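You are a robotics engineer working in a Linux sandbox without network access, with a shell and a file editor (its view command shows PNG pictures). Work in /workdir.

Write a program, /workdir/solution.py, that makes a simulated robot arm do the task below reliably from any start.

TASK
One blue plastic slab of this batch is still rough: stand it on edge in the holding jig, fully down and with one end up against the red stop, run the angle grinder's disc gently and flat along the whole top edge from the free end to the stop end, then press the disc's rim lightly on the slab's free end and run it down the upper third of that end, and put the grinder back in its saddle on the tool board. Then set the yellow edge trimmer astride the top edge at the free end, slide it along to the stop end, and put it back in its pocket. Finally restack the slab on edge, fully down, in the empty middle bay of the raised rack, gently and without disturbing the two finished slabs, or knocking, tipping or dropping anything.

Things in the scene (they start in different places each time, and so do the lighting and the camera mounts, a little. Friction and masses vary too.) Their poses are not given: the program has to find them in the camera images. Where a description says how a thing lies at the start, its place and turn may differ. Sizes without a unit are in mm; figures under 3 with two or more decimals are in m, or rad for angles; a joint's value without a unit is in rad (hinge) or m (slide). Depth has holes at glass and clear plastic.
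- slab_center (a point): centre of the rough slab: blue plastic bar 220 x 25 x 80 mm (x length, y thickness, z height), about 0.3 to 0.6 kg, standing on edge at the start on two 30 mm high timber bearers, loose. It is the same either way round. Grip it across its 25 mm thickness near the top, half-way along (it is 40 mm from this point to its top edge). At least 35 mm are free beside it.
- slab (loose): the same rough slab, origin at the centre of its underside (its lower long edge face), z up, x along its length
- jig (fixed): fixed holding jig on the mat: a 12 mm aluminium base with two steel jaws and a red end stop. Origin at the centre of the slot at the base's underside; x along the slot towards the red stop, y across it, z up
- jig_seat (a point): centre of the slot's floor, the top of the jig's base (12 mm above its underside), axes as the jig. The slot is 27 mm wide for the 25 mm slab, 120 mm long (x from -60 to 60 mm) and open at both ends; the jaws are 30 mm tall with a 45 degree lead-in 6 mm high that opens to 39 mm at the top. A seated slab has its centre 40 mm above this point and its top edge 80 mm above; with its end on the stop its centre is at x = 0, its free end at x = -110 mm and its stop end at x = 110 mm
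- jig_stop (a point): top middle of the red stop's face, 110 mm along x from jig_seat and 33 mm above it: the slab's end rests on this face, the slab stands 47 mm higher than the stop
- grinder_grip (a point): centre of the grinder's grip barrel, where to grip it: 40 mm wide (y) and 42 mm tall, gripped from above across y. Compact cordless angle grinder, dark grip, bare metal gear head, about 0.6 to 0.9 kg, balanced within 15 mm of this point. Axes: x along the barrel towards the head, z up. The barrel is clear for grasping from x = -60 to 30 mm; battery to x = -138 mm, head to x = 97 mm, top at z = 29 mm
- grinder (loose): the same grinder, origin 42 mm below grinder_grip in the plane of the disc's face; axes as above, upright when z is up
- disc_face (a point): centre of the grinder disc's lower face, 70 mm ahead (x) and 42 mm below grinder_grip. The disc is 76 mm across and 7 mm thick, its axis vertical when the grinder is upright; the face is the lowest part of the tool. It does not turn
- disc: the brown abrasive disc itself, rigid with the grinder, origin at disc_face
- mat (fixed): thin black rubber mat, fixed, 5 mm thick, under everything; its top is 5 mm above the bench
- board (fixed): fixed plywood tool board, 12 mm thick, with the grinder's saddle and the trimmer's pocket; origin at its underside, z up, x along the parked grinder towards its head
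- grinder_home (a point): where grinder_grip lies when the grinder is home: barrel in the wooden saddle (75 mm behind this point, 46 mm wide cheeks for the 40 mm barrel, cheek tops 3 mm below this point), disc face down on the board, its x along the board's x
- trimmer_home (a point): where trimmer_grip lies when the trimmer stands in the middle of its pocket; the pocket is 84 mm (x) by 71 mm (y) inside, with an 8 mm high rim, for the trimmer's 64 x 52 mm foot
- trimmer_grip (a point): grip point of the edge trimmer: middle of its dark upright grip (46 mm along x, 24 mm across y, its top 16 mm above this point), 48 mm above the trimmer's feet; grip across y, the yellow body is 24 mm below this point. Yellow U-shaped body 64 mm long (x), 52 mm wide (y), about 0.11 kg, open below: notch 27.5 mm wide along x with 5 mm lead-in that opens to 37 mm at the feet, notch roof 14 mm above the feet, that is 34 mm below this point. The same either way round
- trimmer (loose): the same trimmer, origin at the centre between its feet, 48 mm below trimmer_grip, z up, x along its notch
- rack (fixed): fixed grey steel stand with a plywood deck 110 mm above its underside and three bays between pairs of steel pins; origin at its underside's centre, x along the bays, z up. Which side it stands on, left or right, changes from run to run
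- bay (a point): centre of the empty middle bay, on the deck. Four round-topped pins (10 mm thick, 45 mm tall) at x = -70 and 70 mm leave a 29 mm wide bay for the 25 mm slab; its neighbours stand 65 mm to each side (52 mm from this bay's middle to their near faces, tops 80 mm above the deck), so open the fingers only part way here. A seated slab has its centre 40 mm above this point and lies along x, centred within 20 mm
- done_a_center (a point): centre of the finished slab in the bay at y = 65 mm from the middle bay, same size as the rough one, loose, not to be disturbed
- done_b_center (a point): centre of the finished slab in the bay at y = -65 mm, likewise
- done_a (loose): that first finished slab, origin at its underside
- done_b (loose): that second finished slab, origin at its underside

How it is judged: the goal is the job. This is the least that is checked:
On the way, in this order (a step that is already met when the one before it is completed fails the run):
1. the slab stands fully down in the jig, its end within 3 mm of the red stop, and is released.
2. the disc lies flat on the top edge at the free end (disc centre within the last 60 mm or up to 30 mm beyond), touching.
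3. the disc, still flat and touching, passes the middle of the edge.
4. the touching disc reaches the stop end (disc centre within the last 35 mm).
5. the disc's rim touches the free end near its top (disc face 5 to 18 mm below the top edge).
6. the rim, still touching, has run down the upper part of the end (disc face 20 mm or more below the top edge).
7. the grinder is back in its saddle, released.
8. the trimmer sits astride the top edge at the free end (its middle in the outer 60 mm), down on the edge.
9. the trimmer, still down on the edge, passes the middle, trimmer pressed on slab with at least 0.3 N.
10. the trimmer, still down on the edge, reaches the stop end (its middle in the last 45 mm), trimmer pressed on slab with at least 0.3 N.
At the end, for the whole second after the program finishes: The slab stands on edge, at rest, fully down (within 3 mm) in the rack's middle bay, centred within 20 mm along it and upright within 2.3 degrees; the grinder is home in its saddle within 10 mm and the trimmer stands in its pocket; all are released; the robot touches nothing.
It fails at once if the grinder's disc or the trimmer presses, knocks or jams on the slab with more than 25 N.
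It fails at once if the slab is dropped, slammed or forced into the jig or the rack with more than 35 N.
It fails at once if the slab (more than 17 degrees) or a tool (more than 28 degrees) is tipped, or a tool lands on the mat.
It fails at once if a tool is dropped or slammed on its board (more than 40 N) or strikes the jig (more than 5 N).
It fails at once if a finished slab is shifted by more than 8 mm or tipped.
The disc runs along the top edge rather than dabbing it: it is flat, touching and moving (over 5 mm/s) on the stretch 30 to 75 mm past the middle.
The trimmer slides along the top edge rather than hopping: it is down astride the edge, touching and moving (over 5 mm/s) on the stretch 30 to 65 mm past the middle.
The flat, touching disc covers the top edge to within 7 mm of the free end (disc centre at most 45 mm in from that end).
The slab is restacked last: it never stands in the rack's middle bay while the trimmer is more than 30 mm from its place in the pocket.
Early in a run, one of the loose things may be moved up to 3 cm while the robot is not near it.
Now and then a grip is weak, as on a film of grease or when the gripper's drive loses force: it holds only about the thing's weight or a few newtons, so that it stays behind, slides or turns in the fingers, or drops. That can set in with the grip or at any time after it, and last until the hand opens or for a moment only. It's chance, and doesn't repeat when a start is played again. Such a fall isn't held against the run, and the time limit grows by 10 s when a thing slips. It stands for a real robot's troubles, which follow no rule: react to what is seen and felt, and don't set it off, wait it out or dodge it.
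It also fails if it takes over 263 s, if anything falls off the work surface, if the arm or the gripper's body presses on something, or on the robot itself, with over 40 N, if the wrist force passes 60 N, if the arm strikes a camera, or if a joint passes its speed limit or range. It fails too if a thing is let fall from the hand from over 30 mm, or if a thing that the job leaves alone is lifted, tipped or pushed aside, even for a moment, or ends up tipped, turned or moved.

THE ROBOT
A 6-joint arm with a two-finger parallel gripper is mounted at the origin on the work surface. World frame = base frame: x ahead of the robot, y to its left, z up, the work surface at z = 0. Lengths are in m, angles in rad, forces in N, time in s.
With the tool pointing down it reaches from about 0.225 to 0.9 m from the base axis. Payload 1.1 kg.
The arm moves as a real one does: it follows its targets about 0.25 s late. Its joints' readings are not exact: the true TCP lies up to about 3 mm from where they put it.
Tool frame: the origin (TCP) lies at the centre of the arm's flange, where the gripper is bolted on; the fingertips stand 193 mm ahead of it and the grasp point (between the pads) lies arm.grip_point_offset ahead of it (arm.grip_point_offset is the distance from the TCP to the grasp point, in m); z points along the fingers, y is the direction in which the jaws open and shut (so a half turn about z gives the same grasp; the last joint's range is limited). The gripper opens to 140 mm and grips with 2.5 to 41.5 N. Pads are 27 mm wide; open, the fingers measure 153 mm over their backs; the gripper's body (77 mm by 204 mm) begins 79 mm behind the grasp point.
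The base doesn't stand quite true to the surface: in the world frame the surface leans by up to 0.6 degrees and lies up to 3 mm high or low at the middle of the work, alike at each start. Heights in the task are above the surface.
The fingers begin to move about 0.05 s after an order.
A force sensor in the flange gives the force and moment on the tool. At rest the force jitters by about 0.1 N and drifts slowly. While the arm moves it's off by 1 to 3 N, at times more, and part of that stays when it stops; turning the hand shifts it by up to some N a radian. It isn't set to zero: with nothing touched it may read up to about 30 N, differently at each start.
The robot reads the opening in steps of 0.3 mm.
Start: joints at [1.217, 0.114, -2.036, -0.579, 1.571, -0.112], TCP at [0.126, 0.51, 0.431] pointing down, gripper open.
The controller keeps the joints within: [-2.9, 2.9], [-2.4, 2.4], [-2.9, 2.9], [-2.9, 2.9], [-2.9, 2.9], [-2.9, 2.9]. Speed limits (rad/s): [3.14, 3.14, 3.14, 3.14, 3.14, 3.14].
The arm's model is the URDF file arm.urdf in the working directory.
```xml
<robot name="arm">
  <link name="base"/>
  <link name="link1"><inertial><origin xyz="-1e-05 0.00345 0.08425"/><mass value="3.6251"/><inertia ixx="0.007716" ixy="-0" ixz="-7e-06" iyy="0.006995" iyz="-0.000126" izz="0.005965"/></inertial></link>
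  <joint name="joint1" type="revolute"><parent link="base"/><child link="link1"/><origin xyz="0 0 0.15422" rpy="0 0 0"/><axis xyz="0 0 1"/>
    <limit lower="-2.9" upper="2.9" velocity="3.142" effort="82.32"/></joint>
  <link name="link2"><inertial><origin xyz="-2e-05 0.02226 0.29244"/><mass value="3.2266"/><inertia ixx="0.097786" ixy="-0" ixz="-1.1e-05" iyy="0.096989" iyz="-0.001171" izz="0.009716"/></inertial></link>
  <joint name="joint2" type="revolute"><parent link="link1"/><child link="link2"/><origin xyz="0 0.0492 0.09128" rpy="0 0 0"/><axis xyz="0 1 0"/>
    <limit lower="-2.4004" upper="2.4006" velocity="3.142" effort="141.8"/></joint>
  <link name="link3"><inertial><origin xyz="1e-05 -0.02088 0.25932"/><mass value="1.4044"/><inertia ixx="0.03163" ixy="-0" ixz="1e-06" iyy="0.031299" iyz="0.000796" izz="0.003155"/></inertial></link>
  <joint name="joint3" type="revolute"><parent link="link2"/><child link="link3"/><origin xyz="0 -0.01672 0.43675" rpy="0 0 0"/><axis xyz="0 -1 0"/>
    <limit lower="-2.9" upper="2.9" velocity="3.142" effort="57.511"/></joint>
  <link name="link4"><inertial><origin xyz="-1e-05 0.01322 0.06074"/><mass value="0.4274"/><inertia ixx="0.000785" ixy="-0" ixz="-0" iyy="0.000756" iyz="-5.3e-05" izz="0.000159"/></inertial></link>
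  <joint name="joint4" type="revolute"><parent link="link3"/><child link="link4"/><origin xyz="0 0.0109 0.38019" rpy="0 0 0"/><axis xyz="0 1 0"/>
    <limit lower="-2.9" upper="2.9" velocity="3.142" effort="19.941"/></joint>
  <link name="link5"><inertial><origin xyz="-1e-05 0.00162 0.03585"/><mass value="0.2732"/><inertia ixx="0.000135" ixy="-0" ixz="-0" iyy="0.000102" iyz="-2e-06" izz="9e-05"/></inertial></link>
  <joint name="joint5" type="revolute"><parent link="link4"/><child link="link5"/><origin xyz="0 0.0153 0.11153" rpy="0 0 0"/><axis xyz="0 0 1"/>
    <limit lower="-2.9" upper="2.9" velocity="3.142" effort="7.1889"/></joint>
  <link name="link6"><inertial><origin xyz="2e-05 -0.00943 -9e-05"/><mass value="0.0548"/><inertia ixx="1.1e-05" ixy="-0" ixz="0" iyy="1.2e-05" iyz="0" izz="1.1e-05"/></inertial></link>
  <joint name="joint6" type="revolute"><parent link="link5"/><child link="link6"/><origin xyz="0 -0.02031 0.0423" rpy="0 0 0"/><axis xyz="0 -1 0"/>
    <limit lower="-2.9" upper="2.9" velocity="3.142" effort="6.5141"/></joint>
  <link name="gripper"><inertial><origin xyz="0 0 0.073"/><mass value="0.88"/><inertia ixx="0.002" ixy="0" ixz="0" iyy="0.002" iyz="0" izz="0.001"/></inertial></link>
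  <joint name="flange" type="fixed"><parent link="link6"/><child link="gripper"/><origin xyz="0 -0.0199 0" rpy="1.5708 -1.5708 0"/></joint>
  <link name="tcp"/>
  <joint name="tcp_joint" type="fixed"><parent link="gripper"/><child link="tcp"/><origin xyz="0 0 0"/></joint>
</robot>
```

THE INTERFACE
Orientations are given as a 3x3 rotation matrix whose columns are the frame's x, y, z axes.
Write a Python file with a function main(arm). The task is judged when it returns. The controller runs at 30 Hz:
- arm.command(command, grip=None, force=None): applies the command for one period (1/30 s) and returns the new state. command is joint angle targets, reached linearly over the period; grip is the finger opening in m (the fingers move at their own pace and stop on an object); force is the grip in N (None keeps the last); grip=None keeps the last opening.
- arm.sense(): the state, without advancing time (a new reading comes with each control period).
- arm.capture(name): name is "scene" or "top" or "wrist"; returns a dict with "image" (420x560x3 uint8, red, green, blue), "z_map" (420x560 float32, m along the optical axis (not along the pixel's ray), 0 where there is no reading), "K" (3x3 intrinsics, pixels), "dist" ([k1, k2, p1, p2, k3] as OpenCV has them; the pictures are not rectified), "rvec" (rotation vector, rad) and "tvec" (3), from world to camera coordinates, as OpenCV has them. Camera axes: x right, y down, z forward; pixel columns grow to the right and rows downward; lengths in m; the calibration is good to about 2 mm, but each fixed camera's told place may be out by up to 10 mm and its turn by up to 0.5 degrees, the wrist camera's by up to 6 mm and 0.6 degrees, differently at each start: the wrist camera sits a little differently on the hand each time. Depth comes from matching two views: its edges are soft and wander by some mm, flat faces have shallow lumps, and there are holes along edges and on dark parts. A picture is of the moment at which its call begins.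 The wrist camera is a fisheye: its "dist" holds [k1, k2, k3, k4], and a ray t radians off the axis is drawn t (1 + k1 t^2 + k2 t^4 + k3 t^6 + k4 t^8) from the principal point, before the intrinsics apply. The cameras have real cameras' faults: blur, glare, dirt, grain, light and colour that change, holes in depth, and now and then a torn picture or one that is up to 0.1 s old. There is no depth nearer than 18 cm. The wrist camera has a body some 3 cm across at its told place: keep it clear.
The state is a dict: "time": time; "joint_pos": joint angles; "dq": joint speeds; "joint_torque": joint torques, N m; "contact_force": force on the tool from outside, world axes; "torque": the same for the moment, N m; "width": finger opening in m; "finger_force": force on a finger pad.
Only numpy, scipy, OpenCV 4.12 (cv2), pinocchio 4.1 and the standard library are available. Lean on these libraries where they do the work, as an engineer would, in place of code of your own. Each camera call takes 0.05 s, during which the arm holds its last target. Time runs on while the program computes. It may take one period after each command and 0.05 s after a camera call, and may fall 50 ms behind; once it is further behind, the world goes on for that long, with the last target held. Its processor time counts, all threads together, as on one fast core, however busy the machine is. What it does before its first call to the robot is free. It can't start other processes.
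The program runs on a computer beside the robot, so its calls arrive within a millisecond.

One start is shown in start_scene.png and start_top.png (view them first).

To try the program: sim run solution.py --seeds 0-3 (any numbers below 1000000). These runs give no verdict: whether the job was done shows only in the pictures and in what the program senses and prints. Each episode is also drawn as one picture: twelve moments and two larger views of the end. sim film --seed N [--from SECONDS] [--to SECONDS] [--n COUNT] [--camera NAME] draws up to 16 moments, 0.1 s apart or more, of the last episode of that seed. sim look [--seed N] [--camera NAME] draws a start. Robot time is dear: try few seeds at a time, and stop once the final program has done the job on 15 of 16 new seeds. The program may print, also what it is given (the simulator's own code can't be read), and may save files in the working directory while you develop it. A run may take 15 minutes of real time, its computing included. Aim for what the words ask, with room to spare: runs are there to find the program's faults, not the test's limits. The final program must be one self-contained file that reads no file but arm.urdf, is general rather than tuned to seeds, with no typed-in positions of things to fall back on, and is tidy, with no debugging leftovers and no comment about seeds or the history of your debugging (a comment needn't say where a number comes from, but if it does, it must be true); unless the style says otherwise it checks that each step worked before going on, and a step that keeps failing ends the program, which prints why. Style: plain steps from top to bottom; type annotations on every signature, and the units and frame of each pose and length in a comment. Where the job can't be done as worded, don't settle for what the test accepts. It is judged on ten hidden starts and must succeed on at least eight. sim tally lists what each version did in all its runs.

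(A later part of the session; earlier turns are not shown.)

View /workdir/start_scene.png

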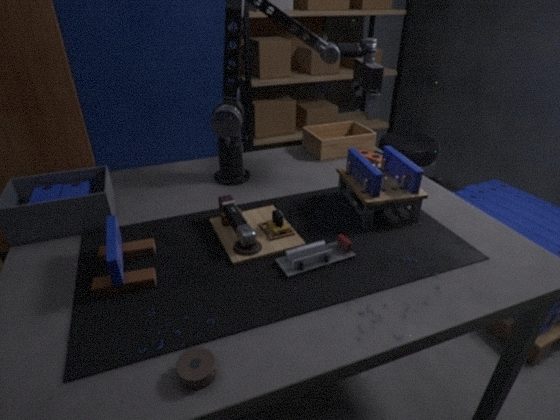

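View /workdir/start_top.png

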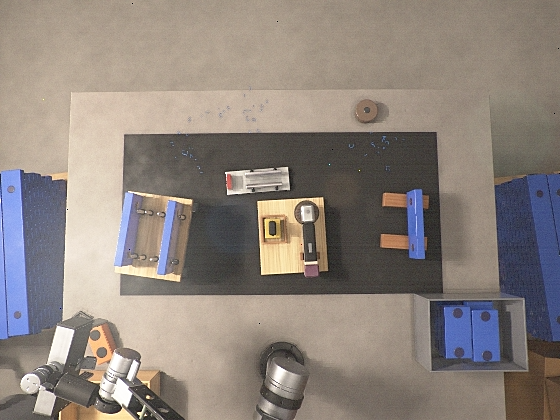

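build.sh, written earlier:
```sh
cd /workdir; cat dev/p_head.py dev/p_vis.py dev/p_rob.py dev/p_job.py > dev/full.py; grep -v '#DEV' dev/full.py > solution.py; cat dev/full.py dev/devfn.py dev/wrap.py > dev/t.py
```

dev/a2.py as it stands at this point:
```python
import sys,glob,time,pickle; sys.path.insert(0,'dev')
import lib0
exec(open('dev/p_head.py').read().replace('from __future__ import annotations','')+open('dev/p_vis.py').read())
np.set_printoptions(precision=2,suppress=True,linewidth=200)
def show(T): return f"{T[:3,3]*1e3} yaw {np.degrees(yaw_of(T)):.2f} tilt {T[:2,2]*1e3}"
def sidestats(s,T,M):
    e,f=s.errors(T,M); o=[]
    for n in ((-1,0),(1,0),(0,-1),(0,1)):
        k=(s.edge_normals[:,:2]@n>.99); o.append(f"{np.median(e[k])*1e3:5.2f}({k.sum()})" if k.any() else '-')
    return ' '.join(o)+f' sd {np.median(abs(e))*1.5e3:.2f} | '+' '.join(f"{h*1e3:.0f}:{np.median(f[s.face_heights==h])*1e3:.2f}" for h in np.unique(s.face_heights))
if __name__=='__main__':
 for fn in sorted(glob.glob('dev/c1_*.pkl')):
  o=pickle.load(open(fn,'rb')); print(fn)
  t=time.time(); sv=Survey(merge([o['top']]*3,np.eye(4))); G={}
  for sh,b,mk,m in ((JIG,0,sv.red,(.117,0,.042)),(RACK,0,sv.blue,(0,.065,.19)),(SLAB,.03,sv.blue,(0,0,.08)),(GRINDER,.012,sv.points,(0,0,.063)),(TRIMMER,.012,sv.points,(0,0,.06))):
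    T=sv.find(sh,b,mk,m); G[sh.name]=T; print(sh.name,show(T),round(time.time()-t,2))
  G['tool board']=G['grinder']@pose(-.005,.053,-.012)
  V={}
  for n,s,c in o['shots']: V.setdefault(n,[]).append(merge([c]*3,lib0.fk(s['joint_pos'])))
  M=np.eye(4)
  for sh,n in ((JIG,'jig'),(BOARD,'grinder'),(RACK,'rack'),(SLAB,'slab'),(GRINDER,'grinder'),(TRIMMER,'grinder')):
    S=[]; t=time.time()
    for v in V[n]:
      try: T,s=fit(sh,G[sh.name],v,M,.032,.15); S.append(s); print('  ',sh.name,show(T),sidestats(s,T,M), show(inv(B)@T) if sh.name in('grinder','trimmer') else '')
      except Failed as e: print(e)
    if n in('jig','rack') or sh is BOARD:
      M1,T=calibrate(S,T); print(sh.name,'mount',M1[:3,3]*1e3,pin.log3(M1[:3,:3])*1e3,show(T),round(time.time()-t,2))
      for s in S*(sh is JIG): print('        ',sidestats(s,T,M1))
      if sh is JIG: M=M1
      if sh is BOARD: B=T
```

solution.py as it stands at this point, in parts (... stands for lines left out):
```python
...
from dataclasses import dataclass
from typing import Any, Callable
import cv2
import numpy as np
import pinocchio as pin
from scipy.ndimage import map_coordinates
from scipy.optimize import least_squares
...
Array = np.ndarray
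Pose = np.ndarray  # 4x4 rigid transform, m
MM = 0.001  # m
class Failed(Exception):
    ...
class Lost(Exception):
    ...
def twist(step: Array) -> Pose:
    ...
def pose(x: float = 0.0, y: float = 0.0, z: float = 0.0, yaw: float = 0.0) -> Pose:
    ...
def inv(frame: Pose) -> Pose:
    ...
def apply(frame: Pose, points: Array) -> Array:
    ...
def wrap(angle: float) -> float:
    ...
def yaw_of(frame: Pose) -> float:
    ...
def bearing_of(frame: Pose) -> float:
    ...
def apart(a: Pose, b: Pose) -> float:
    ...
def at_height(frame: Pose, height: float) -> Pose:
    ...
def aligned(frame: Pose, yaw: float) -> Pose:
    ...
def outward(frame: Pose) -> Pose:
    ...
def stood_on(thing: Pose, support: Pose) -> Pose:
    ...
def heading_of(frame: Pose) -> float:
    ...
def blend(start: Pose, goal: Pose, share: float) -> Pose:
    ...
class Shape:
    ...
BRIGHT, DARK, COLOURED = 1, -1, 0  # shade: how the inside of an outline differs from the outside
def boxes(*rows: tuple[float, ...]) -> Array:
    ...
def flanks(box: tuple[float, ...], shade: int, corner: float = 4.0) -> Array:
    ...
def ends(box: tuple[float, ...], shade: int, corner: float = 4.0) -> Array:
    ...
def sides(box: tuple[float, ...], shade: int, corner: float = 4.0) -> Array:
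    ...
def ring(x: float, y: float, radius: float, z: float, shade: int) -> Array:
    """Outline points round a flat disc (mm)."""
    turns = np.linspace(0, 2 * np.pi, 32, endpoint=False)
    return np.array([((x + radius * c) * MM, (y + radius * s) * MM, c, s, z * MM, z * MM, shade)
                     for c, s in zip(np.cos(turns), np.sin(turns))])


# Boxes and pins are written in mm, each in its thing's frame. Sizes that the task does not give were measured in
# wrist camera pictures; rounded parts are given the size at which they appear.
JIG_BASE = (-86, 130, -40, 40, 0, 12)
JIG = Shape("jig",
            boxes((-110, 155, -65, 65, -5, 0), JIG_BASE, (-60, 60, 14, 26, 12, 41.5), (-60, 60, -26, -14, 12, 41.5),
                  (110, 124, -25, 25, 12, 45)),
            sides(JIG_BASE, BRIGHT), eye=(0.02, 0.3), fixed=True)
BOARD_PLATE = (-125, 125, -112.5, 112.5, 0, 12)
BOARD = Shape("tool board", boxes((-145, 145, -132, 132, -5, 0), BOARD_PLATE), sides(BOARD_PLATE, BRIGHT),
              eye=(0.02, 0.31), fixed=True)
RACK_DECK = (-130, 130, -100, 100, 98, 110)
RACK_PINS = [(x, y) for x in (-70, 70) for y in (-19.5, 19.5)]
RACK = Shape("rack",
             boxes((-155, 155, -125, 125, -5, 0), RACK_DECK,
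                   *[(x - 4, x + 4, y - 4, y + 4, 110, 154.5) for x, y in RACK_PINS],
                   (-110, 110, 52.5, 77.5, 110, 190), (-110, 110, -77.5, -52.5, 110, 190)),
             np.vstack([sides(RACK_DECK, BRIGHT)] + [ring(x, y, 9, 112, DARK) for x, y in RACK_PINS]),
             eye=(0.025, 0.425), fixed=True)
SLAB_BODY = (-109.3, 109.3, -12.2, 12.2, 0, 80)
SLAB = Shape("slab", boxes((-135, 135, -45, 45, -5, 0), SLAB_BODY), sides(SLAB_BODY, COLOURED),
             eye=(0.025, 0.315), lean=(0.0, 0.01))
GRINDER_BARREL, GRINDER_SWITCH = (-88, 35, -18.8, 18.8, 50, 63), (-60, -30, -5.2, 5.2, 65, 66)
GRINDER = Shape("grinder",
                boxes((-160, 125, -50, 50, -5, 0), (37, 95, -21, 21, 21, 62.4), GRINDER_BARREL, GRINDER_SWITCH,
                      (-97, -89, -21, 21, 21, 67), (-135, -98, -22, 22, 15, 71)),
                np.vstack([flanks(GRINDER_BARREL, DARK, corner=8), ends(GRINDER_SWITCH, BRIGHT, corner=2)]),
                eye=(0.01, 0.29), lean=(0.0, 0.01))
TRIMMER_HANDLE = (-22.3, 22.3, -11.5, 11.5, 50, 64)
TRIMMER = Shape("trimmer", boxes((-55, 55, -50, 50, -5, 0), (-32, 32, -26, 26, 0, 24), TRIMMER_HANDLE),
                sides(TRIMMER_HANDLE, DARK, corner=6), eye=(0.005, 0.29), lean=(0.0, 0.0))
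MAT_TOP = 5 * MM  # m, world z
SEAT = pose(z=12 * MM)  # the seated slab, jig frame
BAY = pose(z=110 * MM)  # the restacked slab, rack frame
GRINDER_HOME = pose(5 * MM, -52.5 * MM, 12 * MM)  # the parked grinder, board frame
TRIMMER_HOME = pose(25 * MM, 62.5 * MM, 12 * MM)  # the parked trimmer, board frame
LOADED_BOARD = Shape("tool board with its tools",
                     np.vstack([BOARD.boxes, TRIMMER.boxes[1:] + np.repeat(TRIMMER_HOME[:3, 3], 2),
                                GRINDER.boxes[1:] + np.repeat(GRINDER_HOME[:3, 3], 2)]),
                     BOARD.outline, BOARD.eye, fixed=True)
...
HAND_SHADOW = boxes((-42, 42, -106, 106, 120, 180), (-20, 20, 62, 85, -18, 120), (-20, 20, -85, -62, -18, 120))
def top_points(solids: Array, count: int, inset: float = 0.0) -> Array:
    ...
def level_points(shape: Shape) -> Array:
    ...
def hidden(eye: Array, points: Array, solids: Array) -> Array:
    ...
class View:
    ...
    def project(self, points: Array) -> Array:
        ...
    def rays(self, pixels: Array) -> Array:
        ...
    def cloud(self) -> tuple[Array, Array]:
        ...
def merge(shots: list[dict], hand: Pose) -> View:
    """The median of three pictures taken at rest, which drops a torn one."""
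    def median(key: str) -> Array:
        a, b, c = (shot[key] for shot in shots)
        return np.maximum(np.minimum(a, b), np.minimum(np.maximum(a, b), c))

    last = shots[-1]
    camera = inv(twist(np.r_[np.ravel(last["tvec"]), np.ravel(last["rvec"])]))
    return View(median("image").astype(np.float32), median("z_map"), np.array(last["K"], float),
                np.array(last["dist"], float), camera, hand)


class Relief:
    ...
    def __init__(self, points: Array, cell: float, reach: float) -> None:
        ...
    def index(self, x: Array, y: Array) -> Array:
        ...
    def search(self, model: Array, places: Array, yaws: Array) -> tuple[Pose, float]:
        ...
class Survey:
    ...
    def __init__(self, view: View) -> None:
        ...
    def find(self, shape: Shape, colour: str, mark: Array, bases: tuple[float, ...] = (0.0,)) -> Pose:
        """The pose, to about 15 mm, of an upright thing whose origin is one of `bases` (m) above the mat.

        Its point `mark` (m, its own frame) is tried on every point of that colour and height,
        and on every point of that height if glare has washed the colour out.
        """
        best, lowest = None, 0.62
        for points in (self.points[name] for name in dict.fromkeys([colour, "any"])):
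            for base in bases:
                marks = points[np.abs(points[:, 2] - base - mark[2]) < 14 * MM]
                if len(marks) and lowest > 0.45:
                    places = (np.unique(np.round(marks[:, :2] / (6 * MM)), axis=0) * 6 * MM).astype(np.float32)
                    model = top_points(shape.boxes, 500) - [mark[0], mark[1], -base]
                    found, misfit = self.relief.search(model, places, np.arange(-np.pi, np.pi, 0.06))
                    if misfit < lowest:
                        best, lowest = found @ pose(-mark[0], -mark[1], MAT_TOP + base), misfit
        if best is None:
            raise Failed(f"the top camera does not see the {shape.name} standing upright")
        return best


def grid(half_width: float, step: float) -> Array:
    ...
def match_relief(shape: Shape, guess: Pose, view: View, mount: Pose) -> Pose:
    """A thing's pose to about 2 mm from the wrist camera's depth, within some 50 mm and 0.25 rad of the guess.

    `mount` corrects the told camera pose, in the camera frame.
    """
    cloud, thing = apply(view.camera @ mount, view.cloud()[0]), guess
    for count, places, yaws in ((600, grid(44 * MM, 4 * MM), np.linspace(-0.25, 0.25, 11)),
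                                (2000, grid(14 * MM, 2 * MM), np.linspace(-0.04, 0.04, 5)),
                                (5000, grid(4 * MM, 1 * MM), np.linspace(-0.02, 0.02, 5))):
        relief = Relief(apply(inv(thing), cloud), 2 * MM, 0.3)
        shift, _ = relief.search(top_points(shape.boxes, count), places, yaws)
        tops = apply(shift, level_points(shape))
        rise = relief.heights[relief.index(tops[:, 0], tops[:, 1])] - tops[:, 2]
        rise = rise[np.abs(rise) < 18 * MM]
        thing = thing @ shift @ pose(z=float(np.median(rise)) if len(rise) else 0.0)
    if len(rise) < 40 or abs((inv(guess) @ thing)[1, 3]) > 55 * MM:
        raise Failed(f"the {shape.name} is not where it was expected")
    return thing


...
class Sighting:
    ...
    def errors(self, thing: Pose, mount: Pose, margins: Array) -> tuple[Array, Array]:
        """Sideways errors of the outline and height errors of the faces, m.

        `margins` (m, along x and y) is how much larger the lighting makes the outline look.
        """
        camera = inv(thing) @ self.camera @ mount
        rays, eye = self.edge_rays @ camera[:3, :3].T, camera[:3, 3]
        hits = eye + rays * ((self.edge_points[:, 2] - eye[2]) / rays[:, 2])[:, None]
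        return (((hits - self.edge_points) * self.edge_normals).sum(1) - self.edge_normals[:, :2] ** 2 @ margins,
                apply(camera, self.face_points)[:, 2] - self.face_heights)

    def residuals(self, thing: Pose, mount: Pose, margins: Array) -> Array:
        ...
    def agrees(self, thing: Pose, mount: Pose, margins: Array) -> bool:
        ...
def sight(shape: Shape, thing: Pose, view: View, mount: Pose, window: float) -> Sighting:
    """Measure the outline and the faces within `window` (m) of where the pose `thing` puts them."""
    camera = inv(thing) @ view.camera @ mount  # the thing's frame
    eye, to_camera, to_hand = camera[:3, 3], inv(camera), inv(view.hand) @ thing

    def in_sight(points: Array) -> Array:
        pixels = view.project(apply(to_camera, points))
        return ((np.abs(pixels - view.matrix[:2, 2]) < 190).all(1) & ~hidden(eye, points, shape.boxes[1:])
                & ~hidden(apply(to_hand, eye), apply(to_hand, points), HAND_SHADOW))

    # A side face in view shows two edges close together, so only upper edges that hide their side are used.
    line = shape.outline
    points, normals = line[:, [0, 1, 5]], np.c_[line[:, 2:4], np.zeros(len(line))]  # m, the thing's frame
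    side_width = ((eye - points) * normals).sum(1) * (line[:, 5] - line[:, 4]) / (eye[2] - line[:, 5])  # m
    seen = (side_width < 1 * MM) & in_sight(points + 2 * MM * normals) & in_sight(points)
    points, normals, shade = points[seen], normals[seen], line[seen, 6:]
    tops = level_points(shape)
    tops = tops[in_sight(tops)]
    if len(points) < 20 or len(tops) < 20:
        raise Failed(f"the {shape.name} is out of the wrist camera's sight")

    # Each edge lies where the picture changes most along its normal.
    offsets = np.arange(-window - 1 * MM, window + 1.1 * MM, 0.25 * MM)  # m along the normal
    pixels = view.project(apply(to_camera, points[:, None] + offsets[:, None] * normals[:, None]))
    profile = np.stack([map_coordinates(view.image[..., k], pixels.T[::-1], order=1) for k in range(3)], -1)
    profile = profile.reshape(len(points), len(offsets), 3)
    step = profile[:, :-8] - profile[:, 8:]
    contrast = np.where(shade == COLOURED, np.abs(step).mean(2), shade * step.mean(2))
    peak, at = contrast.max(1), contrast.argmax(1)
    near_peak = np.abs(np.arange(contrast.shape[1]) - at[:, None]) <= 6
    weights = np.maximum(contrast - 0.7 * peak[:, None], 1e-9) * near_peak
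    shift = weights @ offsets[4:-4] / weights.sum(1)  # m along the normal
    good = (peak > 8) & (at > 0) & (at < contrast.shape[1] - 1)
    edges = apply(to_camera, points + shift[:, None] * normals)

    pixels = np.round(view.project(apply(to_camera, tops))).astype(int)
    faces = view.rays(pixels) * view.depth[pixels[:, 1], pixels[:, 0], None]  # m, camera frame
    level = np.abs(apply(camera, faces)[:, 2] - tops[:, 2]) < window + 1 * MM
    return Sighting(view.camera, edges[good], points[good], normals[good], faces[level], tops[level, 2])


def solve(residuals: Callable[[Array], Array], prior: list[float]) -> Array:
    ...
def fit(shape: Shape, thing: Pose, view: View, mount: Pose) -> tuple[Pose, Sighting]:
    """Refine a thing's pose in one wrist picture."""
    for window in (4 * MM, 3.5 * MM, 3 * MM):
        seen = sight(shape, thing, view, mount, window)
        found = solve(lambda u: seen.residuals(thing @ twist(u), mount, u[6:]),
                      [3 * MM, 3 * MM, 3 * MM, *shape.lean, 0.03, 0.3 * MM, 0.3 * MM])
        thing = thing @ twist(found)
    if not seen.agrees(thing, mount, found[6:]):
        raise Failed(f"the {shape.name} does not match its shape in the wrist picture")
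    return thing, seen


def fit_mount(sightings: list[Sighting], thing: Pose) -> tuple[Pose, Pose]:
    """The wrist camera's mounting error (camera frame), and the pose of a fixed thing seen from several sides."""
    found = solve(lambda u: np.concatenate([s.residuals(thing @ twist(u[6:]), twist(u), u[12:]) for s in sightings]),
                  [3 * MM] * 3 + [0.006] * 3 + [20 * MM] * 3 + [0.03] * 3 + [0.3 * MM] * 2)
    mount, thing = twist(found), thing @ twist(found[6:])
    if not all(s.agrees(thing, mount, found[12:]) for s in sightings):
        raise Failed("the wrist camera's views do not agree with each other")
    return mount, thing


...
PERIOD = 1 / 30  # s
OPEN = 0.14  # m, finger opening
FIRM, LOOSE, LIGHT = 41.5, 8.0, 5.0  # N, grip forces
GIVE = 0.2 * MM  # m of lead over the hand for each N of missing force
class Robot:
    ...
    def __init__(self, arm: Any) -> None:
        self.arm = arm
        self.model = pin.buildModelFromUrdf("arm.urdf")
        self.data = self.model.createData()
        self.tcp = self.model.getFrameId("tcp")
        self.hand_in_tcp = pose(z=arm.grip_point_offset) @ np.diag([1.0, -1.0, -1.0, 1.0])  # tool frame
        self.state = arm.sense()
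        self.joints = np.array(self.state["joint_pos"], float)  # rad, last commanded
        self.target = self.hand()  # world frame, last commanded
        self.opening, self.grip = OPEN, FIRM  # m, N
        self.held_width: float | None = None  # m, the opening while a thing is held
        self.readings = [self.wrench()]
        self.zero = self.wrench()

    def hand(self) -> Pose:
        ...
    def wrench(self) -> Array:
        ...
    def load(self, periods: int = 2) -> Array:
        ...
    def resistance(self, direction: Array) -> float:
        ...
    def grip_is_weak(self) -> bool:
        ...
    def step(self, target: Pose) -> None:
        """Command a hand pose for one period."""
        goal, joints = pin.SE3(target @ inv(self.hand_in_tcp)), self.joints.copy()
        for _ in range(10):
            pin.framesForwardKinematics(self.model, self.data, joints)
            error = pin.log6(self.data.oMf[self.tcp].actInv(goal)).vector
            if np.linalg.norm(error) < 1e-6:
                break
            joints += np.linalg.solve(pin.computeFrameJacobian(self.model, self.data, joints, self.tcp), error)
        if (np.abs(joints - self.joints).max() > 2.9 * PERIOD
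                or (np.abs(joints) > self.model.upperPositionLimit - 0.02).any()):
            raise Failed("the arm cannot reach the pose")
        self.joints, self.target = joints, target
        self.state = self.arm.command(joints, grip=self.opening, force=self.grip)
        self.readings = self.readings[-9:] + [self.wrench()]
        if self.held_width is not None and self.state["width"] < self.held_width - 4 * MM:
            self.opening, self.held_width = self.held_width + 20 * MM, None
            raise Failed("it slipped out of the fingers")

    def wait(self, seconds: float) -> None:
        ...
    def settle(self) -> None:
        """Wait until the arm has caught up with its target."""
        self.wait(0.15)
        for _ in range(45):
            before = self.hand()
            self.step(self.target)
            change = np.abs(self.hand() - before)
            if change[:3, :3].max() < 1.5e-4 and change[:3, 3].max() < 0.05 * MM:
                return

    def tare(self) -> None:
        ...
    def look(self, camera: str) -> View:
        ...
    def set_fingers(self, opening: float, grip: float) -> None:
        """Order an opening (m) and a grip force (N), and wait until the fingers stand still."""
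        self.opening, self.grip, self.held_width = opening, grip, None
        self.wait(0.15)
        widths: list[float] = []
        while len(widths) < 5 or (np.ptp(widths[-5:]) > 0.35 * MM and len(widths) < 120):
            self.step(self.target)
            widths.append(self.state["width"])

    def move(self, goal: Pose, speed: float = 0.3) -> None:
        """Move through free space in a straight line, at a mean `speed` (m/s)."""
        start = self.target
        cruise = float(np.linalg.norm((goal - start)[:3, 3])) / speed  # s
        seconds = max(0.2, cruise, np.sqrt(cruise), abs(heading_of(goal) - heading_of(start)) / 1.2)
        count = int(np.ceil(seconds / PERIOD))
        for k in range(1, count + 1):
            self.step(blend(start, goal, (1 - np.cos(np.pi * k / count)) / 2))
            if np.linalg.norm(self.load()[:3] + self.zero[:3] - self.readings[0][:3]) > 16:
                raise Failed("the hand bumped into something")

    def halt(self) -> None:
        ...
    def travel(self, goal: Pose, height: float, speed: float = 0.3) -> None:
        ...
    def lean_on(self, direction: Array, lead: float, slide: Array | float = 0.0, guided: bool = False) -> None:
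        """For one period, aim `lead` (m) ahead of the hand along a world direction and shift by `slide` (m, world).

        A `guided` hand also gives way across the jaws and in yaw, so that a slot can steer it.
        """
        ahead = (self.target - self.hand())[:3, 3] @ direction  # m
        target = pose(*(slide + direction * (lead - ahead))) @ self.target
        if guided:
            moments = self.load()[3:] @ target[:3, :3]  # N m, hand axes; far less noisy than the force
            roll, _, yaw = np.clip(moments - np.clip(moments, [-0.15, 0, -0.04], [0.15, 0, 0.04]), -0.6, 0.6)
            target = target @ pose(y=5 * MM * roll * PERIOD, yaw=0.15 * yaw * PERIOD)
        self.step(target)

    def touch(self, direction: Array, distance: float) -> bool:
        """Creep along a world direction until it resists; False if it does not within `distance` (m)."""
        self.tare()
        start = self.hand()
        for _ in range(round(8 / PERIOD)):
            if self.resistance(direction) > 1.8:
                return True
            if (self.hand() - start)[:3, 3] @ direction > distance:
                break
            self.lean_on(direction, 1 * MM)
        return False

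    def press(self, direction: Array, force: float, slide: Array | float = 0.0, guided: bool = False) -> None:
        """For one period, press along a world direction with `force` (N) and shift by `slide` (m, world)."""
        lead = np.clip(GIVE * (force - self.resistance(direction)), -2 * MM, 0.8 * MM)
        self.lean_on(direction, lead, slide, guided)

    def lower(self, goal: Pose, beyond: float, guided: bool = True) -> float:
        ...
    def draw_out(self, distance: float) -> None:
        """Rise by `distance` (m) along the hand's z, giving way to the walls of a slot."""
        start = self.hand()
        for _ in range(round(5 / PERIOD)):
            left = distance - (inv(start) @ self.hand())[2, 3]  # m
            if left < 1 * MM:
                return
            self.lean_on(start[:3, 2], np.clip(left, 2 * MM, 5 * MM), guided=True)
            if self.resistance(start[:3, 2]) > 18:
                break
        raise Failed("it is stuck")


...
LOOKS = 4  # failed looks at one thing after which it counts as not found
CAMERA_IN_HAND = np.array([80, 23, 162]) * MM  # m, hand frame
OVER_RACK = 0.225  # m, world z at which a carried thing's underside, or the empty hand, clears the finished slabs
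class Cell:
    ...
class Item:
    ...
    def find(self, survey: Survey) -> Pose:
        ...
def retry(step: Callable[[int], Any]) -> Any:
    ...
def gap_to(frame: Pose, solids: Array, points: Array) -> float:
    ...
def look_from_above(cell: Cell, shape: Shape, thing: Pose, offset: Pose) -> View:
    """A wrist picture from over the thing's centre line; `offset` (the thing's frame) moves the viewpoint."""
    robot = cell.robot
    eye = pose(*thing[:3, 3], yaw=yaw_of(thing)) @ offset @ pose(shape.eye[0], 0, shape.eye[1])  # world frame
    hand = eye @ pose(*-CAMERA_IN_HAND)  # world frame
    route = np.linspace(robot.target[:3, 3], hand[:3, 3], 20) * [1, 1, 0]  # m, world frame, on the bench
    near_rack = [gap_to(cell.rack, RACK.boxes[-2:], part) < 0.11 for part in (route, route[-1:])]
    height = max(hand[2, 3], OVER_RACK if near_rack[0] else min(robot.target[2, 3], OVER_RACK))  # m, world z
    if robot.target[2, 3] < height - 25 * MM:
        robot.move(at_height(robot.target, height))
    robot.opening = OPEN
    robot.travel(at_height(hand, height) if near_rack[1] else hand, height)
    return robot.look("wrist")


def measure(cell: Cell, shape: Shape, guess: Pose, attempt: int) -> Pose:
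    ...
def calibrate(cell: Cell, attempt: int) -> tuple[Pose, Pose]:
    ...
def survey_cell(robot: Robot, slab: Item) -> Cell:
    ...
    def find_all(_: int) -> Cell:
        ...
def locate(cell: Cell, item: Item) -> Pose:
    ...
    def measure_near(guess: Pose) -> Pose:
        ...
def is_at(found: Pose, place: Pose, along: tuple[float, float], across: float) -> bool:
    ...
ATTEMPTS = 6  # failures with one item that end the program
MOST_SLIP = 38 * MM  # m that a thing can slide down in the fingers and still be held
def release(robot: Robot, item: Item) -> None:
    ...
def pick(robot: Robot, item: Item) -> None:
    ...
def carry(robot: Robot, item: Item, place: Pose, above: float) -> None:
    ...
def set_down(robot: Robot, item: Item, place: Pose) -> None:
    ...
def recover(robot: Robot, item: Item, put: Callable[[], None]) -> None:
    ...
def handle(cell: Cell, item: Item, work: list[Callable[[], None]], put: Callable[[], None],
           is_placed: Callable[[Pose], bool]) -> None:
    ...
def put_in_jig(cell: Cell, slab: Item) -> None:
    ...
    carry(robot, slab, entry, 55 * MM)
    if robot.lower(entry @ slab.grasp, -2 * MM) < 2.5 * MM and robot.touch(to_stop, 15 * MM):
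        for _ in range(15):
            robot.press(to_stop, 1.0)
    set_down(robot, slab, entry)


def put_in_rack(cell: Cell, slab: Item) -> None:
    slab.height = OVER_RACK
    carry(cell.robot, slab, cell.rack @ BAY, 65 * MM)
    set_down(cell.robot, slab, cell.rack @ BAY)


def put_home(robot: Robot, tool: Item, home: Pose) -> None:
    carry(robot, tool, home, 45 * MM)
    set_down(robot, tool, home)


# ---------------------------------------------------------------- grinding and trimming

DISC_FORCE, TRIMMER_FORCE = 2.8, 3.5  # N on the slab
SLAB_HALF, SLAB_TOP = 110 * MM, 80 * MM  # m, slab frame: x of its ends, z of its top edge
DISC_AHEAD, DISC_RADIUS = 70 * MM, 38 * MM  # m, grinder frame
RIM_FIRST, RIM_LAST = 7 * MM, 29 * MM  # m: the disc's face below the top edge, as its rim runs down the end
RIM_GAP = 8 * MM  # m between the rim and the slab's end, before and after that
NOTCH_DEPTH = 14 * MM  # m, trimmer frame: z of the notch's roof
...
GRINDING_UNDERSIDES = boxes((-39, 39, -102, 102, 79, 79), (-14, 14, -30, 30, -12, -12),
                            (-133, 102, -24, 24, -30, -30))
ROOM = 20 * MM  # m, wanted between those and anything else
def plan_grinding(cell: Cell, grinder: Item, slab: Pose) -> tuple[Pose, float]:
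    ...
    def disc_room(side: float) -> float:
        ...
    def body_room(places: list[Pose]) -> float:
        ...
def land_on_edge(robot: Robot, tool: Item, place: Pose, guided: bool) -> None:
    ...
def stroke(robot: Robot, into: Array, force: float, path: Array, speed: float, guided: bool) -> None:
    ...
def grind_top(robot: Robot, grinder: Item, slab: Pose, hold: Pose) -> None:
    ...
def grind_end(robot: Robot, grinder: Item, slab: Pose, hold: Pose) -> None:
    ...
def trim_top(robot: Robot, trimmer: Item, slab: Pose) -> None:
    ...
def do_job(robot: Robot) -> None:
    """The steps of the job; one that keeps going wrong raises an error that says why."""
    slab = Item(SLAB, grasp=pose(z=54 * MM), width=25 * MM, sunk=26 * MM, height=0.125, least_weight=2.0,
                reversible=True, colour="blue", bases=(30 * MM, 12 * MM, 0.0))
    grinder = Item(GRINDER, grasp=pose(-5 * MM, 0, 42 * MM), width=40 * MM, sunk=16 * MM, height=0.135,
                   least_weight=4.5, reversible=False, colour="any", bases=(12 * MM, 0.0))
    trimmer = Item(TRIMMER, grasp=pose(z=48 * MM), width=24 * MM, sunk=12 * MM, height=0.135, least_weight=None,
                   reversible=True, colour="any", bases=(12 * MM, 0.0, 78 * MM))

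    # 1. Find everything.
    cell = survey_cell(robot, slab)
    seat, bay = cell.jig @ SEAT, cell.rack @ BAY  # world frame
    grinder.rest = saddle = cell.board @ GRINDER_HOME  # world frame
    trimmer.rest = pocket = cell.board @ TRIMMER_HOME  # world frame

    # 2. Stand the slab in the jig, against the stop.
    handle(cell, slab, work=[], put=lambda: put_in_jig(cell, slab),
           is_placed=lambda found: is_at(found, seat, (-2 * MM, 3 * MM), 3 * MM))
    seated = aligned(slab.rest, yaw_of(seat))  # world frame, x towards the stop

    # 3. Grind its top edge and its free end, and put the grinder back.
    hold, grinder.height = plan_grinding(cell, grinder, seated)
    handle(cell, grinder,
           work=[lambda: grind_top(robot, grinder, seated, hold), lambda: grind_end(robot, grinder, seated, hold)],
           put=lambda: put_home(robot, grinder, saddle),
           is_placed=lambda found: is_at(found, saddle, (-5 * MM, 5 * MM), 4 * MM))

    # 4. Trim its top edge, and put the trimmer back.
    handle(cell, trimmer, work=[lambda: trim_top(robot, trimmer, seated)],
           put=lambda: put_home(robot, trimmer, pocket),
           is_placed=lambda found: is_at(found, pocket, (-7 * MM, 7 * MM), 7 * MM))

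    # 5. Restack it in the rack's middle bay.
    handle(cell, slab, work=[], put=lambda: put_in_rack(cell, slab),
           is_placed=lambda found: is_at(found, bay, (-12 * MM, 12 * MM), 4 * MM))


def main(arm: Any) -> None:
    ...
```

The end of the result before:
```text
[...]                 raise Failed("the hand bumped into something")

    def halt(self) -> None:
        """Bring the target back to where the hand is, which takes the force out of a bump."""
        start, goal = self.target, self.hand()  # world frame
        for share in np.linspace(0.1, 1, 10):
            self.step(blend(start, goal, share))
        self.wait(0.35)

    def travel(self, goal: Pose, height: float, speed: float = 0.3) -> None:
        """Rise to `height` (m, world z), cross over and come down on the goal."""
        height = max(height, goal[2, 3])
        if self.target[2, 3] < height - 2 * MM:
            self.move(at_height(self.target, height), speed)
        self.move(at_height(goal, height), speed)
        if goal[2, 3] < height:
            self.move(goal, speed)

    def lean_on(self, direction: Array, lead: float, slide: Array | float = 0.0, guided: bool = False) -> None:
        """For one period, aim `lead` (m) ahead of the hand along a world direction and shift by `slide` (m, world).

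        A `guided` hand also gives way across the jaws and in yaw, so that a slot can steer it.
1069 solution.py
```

```bash
cd /workdir; python - <<'E'
def sub(f,*pairs):
    s=open(f).read()
    for a,b in pairs:
        assert a in s,a
        s=s.replace(a,b)
    open(f,'w').write(s)
sub('dev/p_vis.py',
("    eye, to_camera, to_hand = camera[:3, 3], inv(camera), inv(view.hand) @ thing\n","    eye = camera[:3, 3]  # m, the thing's frame\n    to_camera, to_hand = inv(camera), inv(view.hand) @ thing  # the thing in the camera frame and the hand frame\n"),
("    tops = level_points(shape)\n","    tops = level_points(shape)  # m, the thing's frame\n"),
("points + shift[:, None] * normals)\n","points + shift[:, None] * normals)  # m, camera frame\n"),
("        camera = inv(thing) @ self.camera @ mount\n","        camera = inv(thing) @ self.camera @ mount  # the thing's frame\n"),
("view.cloud()[0]), guess\n","view.cloud()[0]), guess  # m, world frame\n"),
("count), places, yaws)\n","count), places, yaws)  # the thing's frame\n"),
("- tops[:, 2]\n        rise =","- tops[:, 2]  # m\n        rise ="),
("np.ravel(last[\"rvec\"])]))\n","np.ravel(last[\"rvec\"])]))  # world frame\n"),
("        best, lowest = None, 0.62\n","        best, lowest = None, 0.62  # world frame; the worst misfit that counts as found\n"),
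('"""Refine a thing\'s pose in one wrist picture."""','"""Refine a thing\'s pose (world frame) in one wrist picture; `mount` (camera frame) corrects the camera\'s."""'),
("Sizes that the task does not give were measured in\n# wrist camera pictures; rounded parts are given the size at which they appear.","Sizes of parts that the task does not give were\n# measured in wrist camera pictures; rounded parts are given the size at which they appear."),
("    mount, thing = twist(found), thing @ twist(found[6:])\n","    mount, thing = twist(found), thing @ twist(found[6:])  # camera frame; world frame\n"),
)
sub('dev/p_rob.py',
("        start = self.target\n","        start = self.target  # world frame\n"),
("        start = self.hand()\n","        start = self.hand()  # world frame\n"),
("            before = self.hand()\n","            before = self.hand()  # world frame\n"),
("self.joints.copy()\n","self.joints.copy()  # TCP, world frame; rad\n"),
("        self.readings = [self.wrench()]\n        self.zero = self.wrench()\n","        self.readings = [self.wrench()]  # the last ten wrenches\n        self.zero = self.wrench()  # the wrench at the last tare\n"),
("        widths: list[float] = []\n","        widths: list[float] = []  # m\n"),
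("            if np.linalg.norm(self.load()[:3] + self.zero[:3] - self.readings[0][:3]) > 16:","            if np.linalg.norm((np.mean(self.readings[-2:], 0) - self.readings[0])[:3]) > 16:"),
("(lead - ahead))) @ self.target\n","(lead - ahead))) @ self.target  # world frame\n"),
("-2 * MM, 0.8 * MM)\n","-2 * MM, 0.8 * MM)  # m\n"),
)
sub('dev/p_job.py',
("    hold, grinder.height = plan_grinding(cell, grinder, seated)\n","    hold, grinder.height = plan_grinding(cell, grinder, seated)  # slab axes; m, world z\n"),
("    near_rack = [gap_to(cell.rack, RACK.boxes[-2:], part) < 0.11 for part in (route, route[-1:])]\n    height = max(hand[2, 3], OVER_RACK if near_rack[0] else","    passes_rack, ends_at_rack = (gap_to(cell.rack, RACK.boxes[-2:], part) < 0.11 for part in (route, route[-1:]))\n    height = max(hand[2, 3], OVER_RACK if passes_rack else"),
("near_rack[1]","ends_at_rack"),
("def put_in_rack(cell: Cell, slab: Item) -> None:\n",'def put_in_rack(cell: Cell, slab: Item) -> None:\n    """Carry the slab over the finished ones and lower it into the middle bay."""\n'),
("def put_home(robot: Robot, tool: Item, home: Pose) -> None:\n",'def put_home(robot: Robot, tool: Item, home: Pose) -> None:\n    """Set a tool down in its saddle or pocket (`home`, world frame)."""\n'),
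)
E
sh dev/build.sh; awk 'length>120' solution.py; grep -n -E "DEV|log\(|show\(|seed" solution.py; python -c "
import ast;t=ast.parse(open('solution.py').read())
for n in ast.walk(t):
    if isinstance(n,ast.FunctionDef) and (n.returns is None or any(a.annotation is None and a.arg!='self' for a in n.args.args)): print('unannotated',n.name)"
rm -f dev/log_* dev/cap_*; sim run solution.py --seeds 100-107 2>&1 | grep -v -E "printed|drawn"
```

```text
seed 100: ran (175.47 s, 1.65 s of it while the program computed)
  peaks (forces smoothed over 0.04 s; joint_speed as a share of its limit): {'wrist_N': 10.19, 'joint_speed': 0.69}
    Trying again with the slab: the grip is too weak to lift it.
    Trying again with the trimmer: it meets the slab 5 mm from the expected height.
    Done: the slab is ground, trimmed and restacked, and both tools are back.
seed 101: ran (140.97 s, 1.34 s of it while the program computed)
  peaks (forces smoothed over 0.04 s; joint_speed as a share of its limit): {'wrist_N': 9.14, 'joint_speed': 0.67}
    Done: the slab is ground, trimmed and restacked, and both tools are back.
seed 102: ran (158.57 s, 1.41 s of it while the program computed)
  peaks (forces smoothed over 0.04 s; joint_speed as a share of its limit): {'wrist_N': 7.59, 'joint_speed': 0.74}
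    Trying again with the slab: it does not stand properly in its place.
    Done: the slab is ground, trimmed and restacked, and both tools are back.
seed 103: ran (139.94 s, 1.39 s of it while the program computed)
  peaks (forces smoothed over 0.04 s; joint_speed as a share of its limit): {'wrist_N': 7.92, 'joint_speed': 0.61}
    Done: the slab is ground, trimmed and restacked, and both tools are back.
seed 104: ran (140.44 s, 1.34 s of it while the program computed)
  peaks (forces smoothed over 0.04 s; joint_speed as a share of its limit): {'wrist_N': 7.7, 'joint_speed': 0.66}
    Done: the slab is ground, trimmed and restacked, and both tools are back.
seed 105: ran (140.24 s, 1.29 s of it while the program computed)
  peaks (forces smoothed over 0.04 s; joint_speed as a share of its limit): {'wrist_N': 8.48, 'joint_speed': 0.75}
    Done: the slab is ground, trimmed and restacked, and both tools are back.
seed 106: ran (141.76 s, 1.59 s of it while the program computed)
  peaks (forces smoothed over 0.04 s; joint_speed as a share of its limit): {'wrist_N': 9.65, 'joint_speed': 0.63}
    Done: the slab is ground, trimmed and restacked, and both tools are back.
seed 107: ran (156.57 s, 2.82 s of it while the program computed)
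  peaks (forces smoothed over 0.04 s; joint_speed as a share of its limit): {'wrist_N': 7.89, 'joint_speed': 0.7}
    Trying again with the trimmer: it slips in the fingers.
    Done: the slab is ground, trimmed and restacked, and both tools are back.
8 run
```

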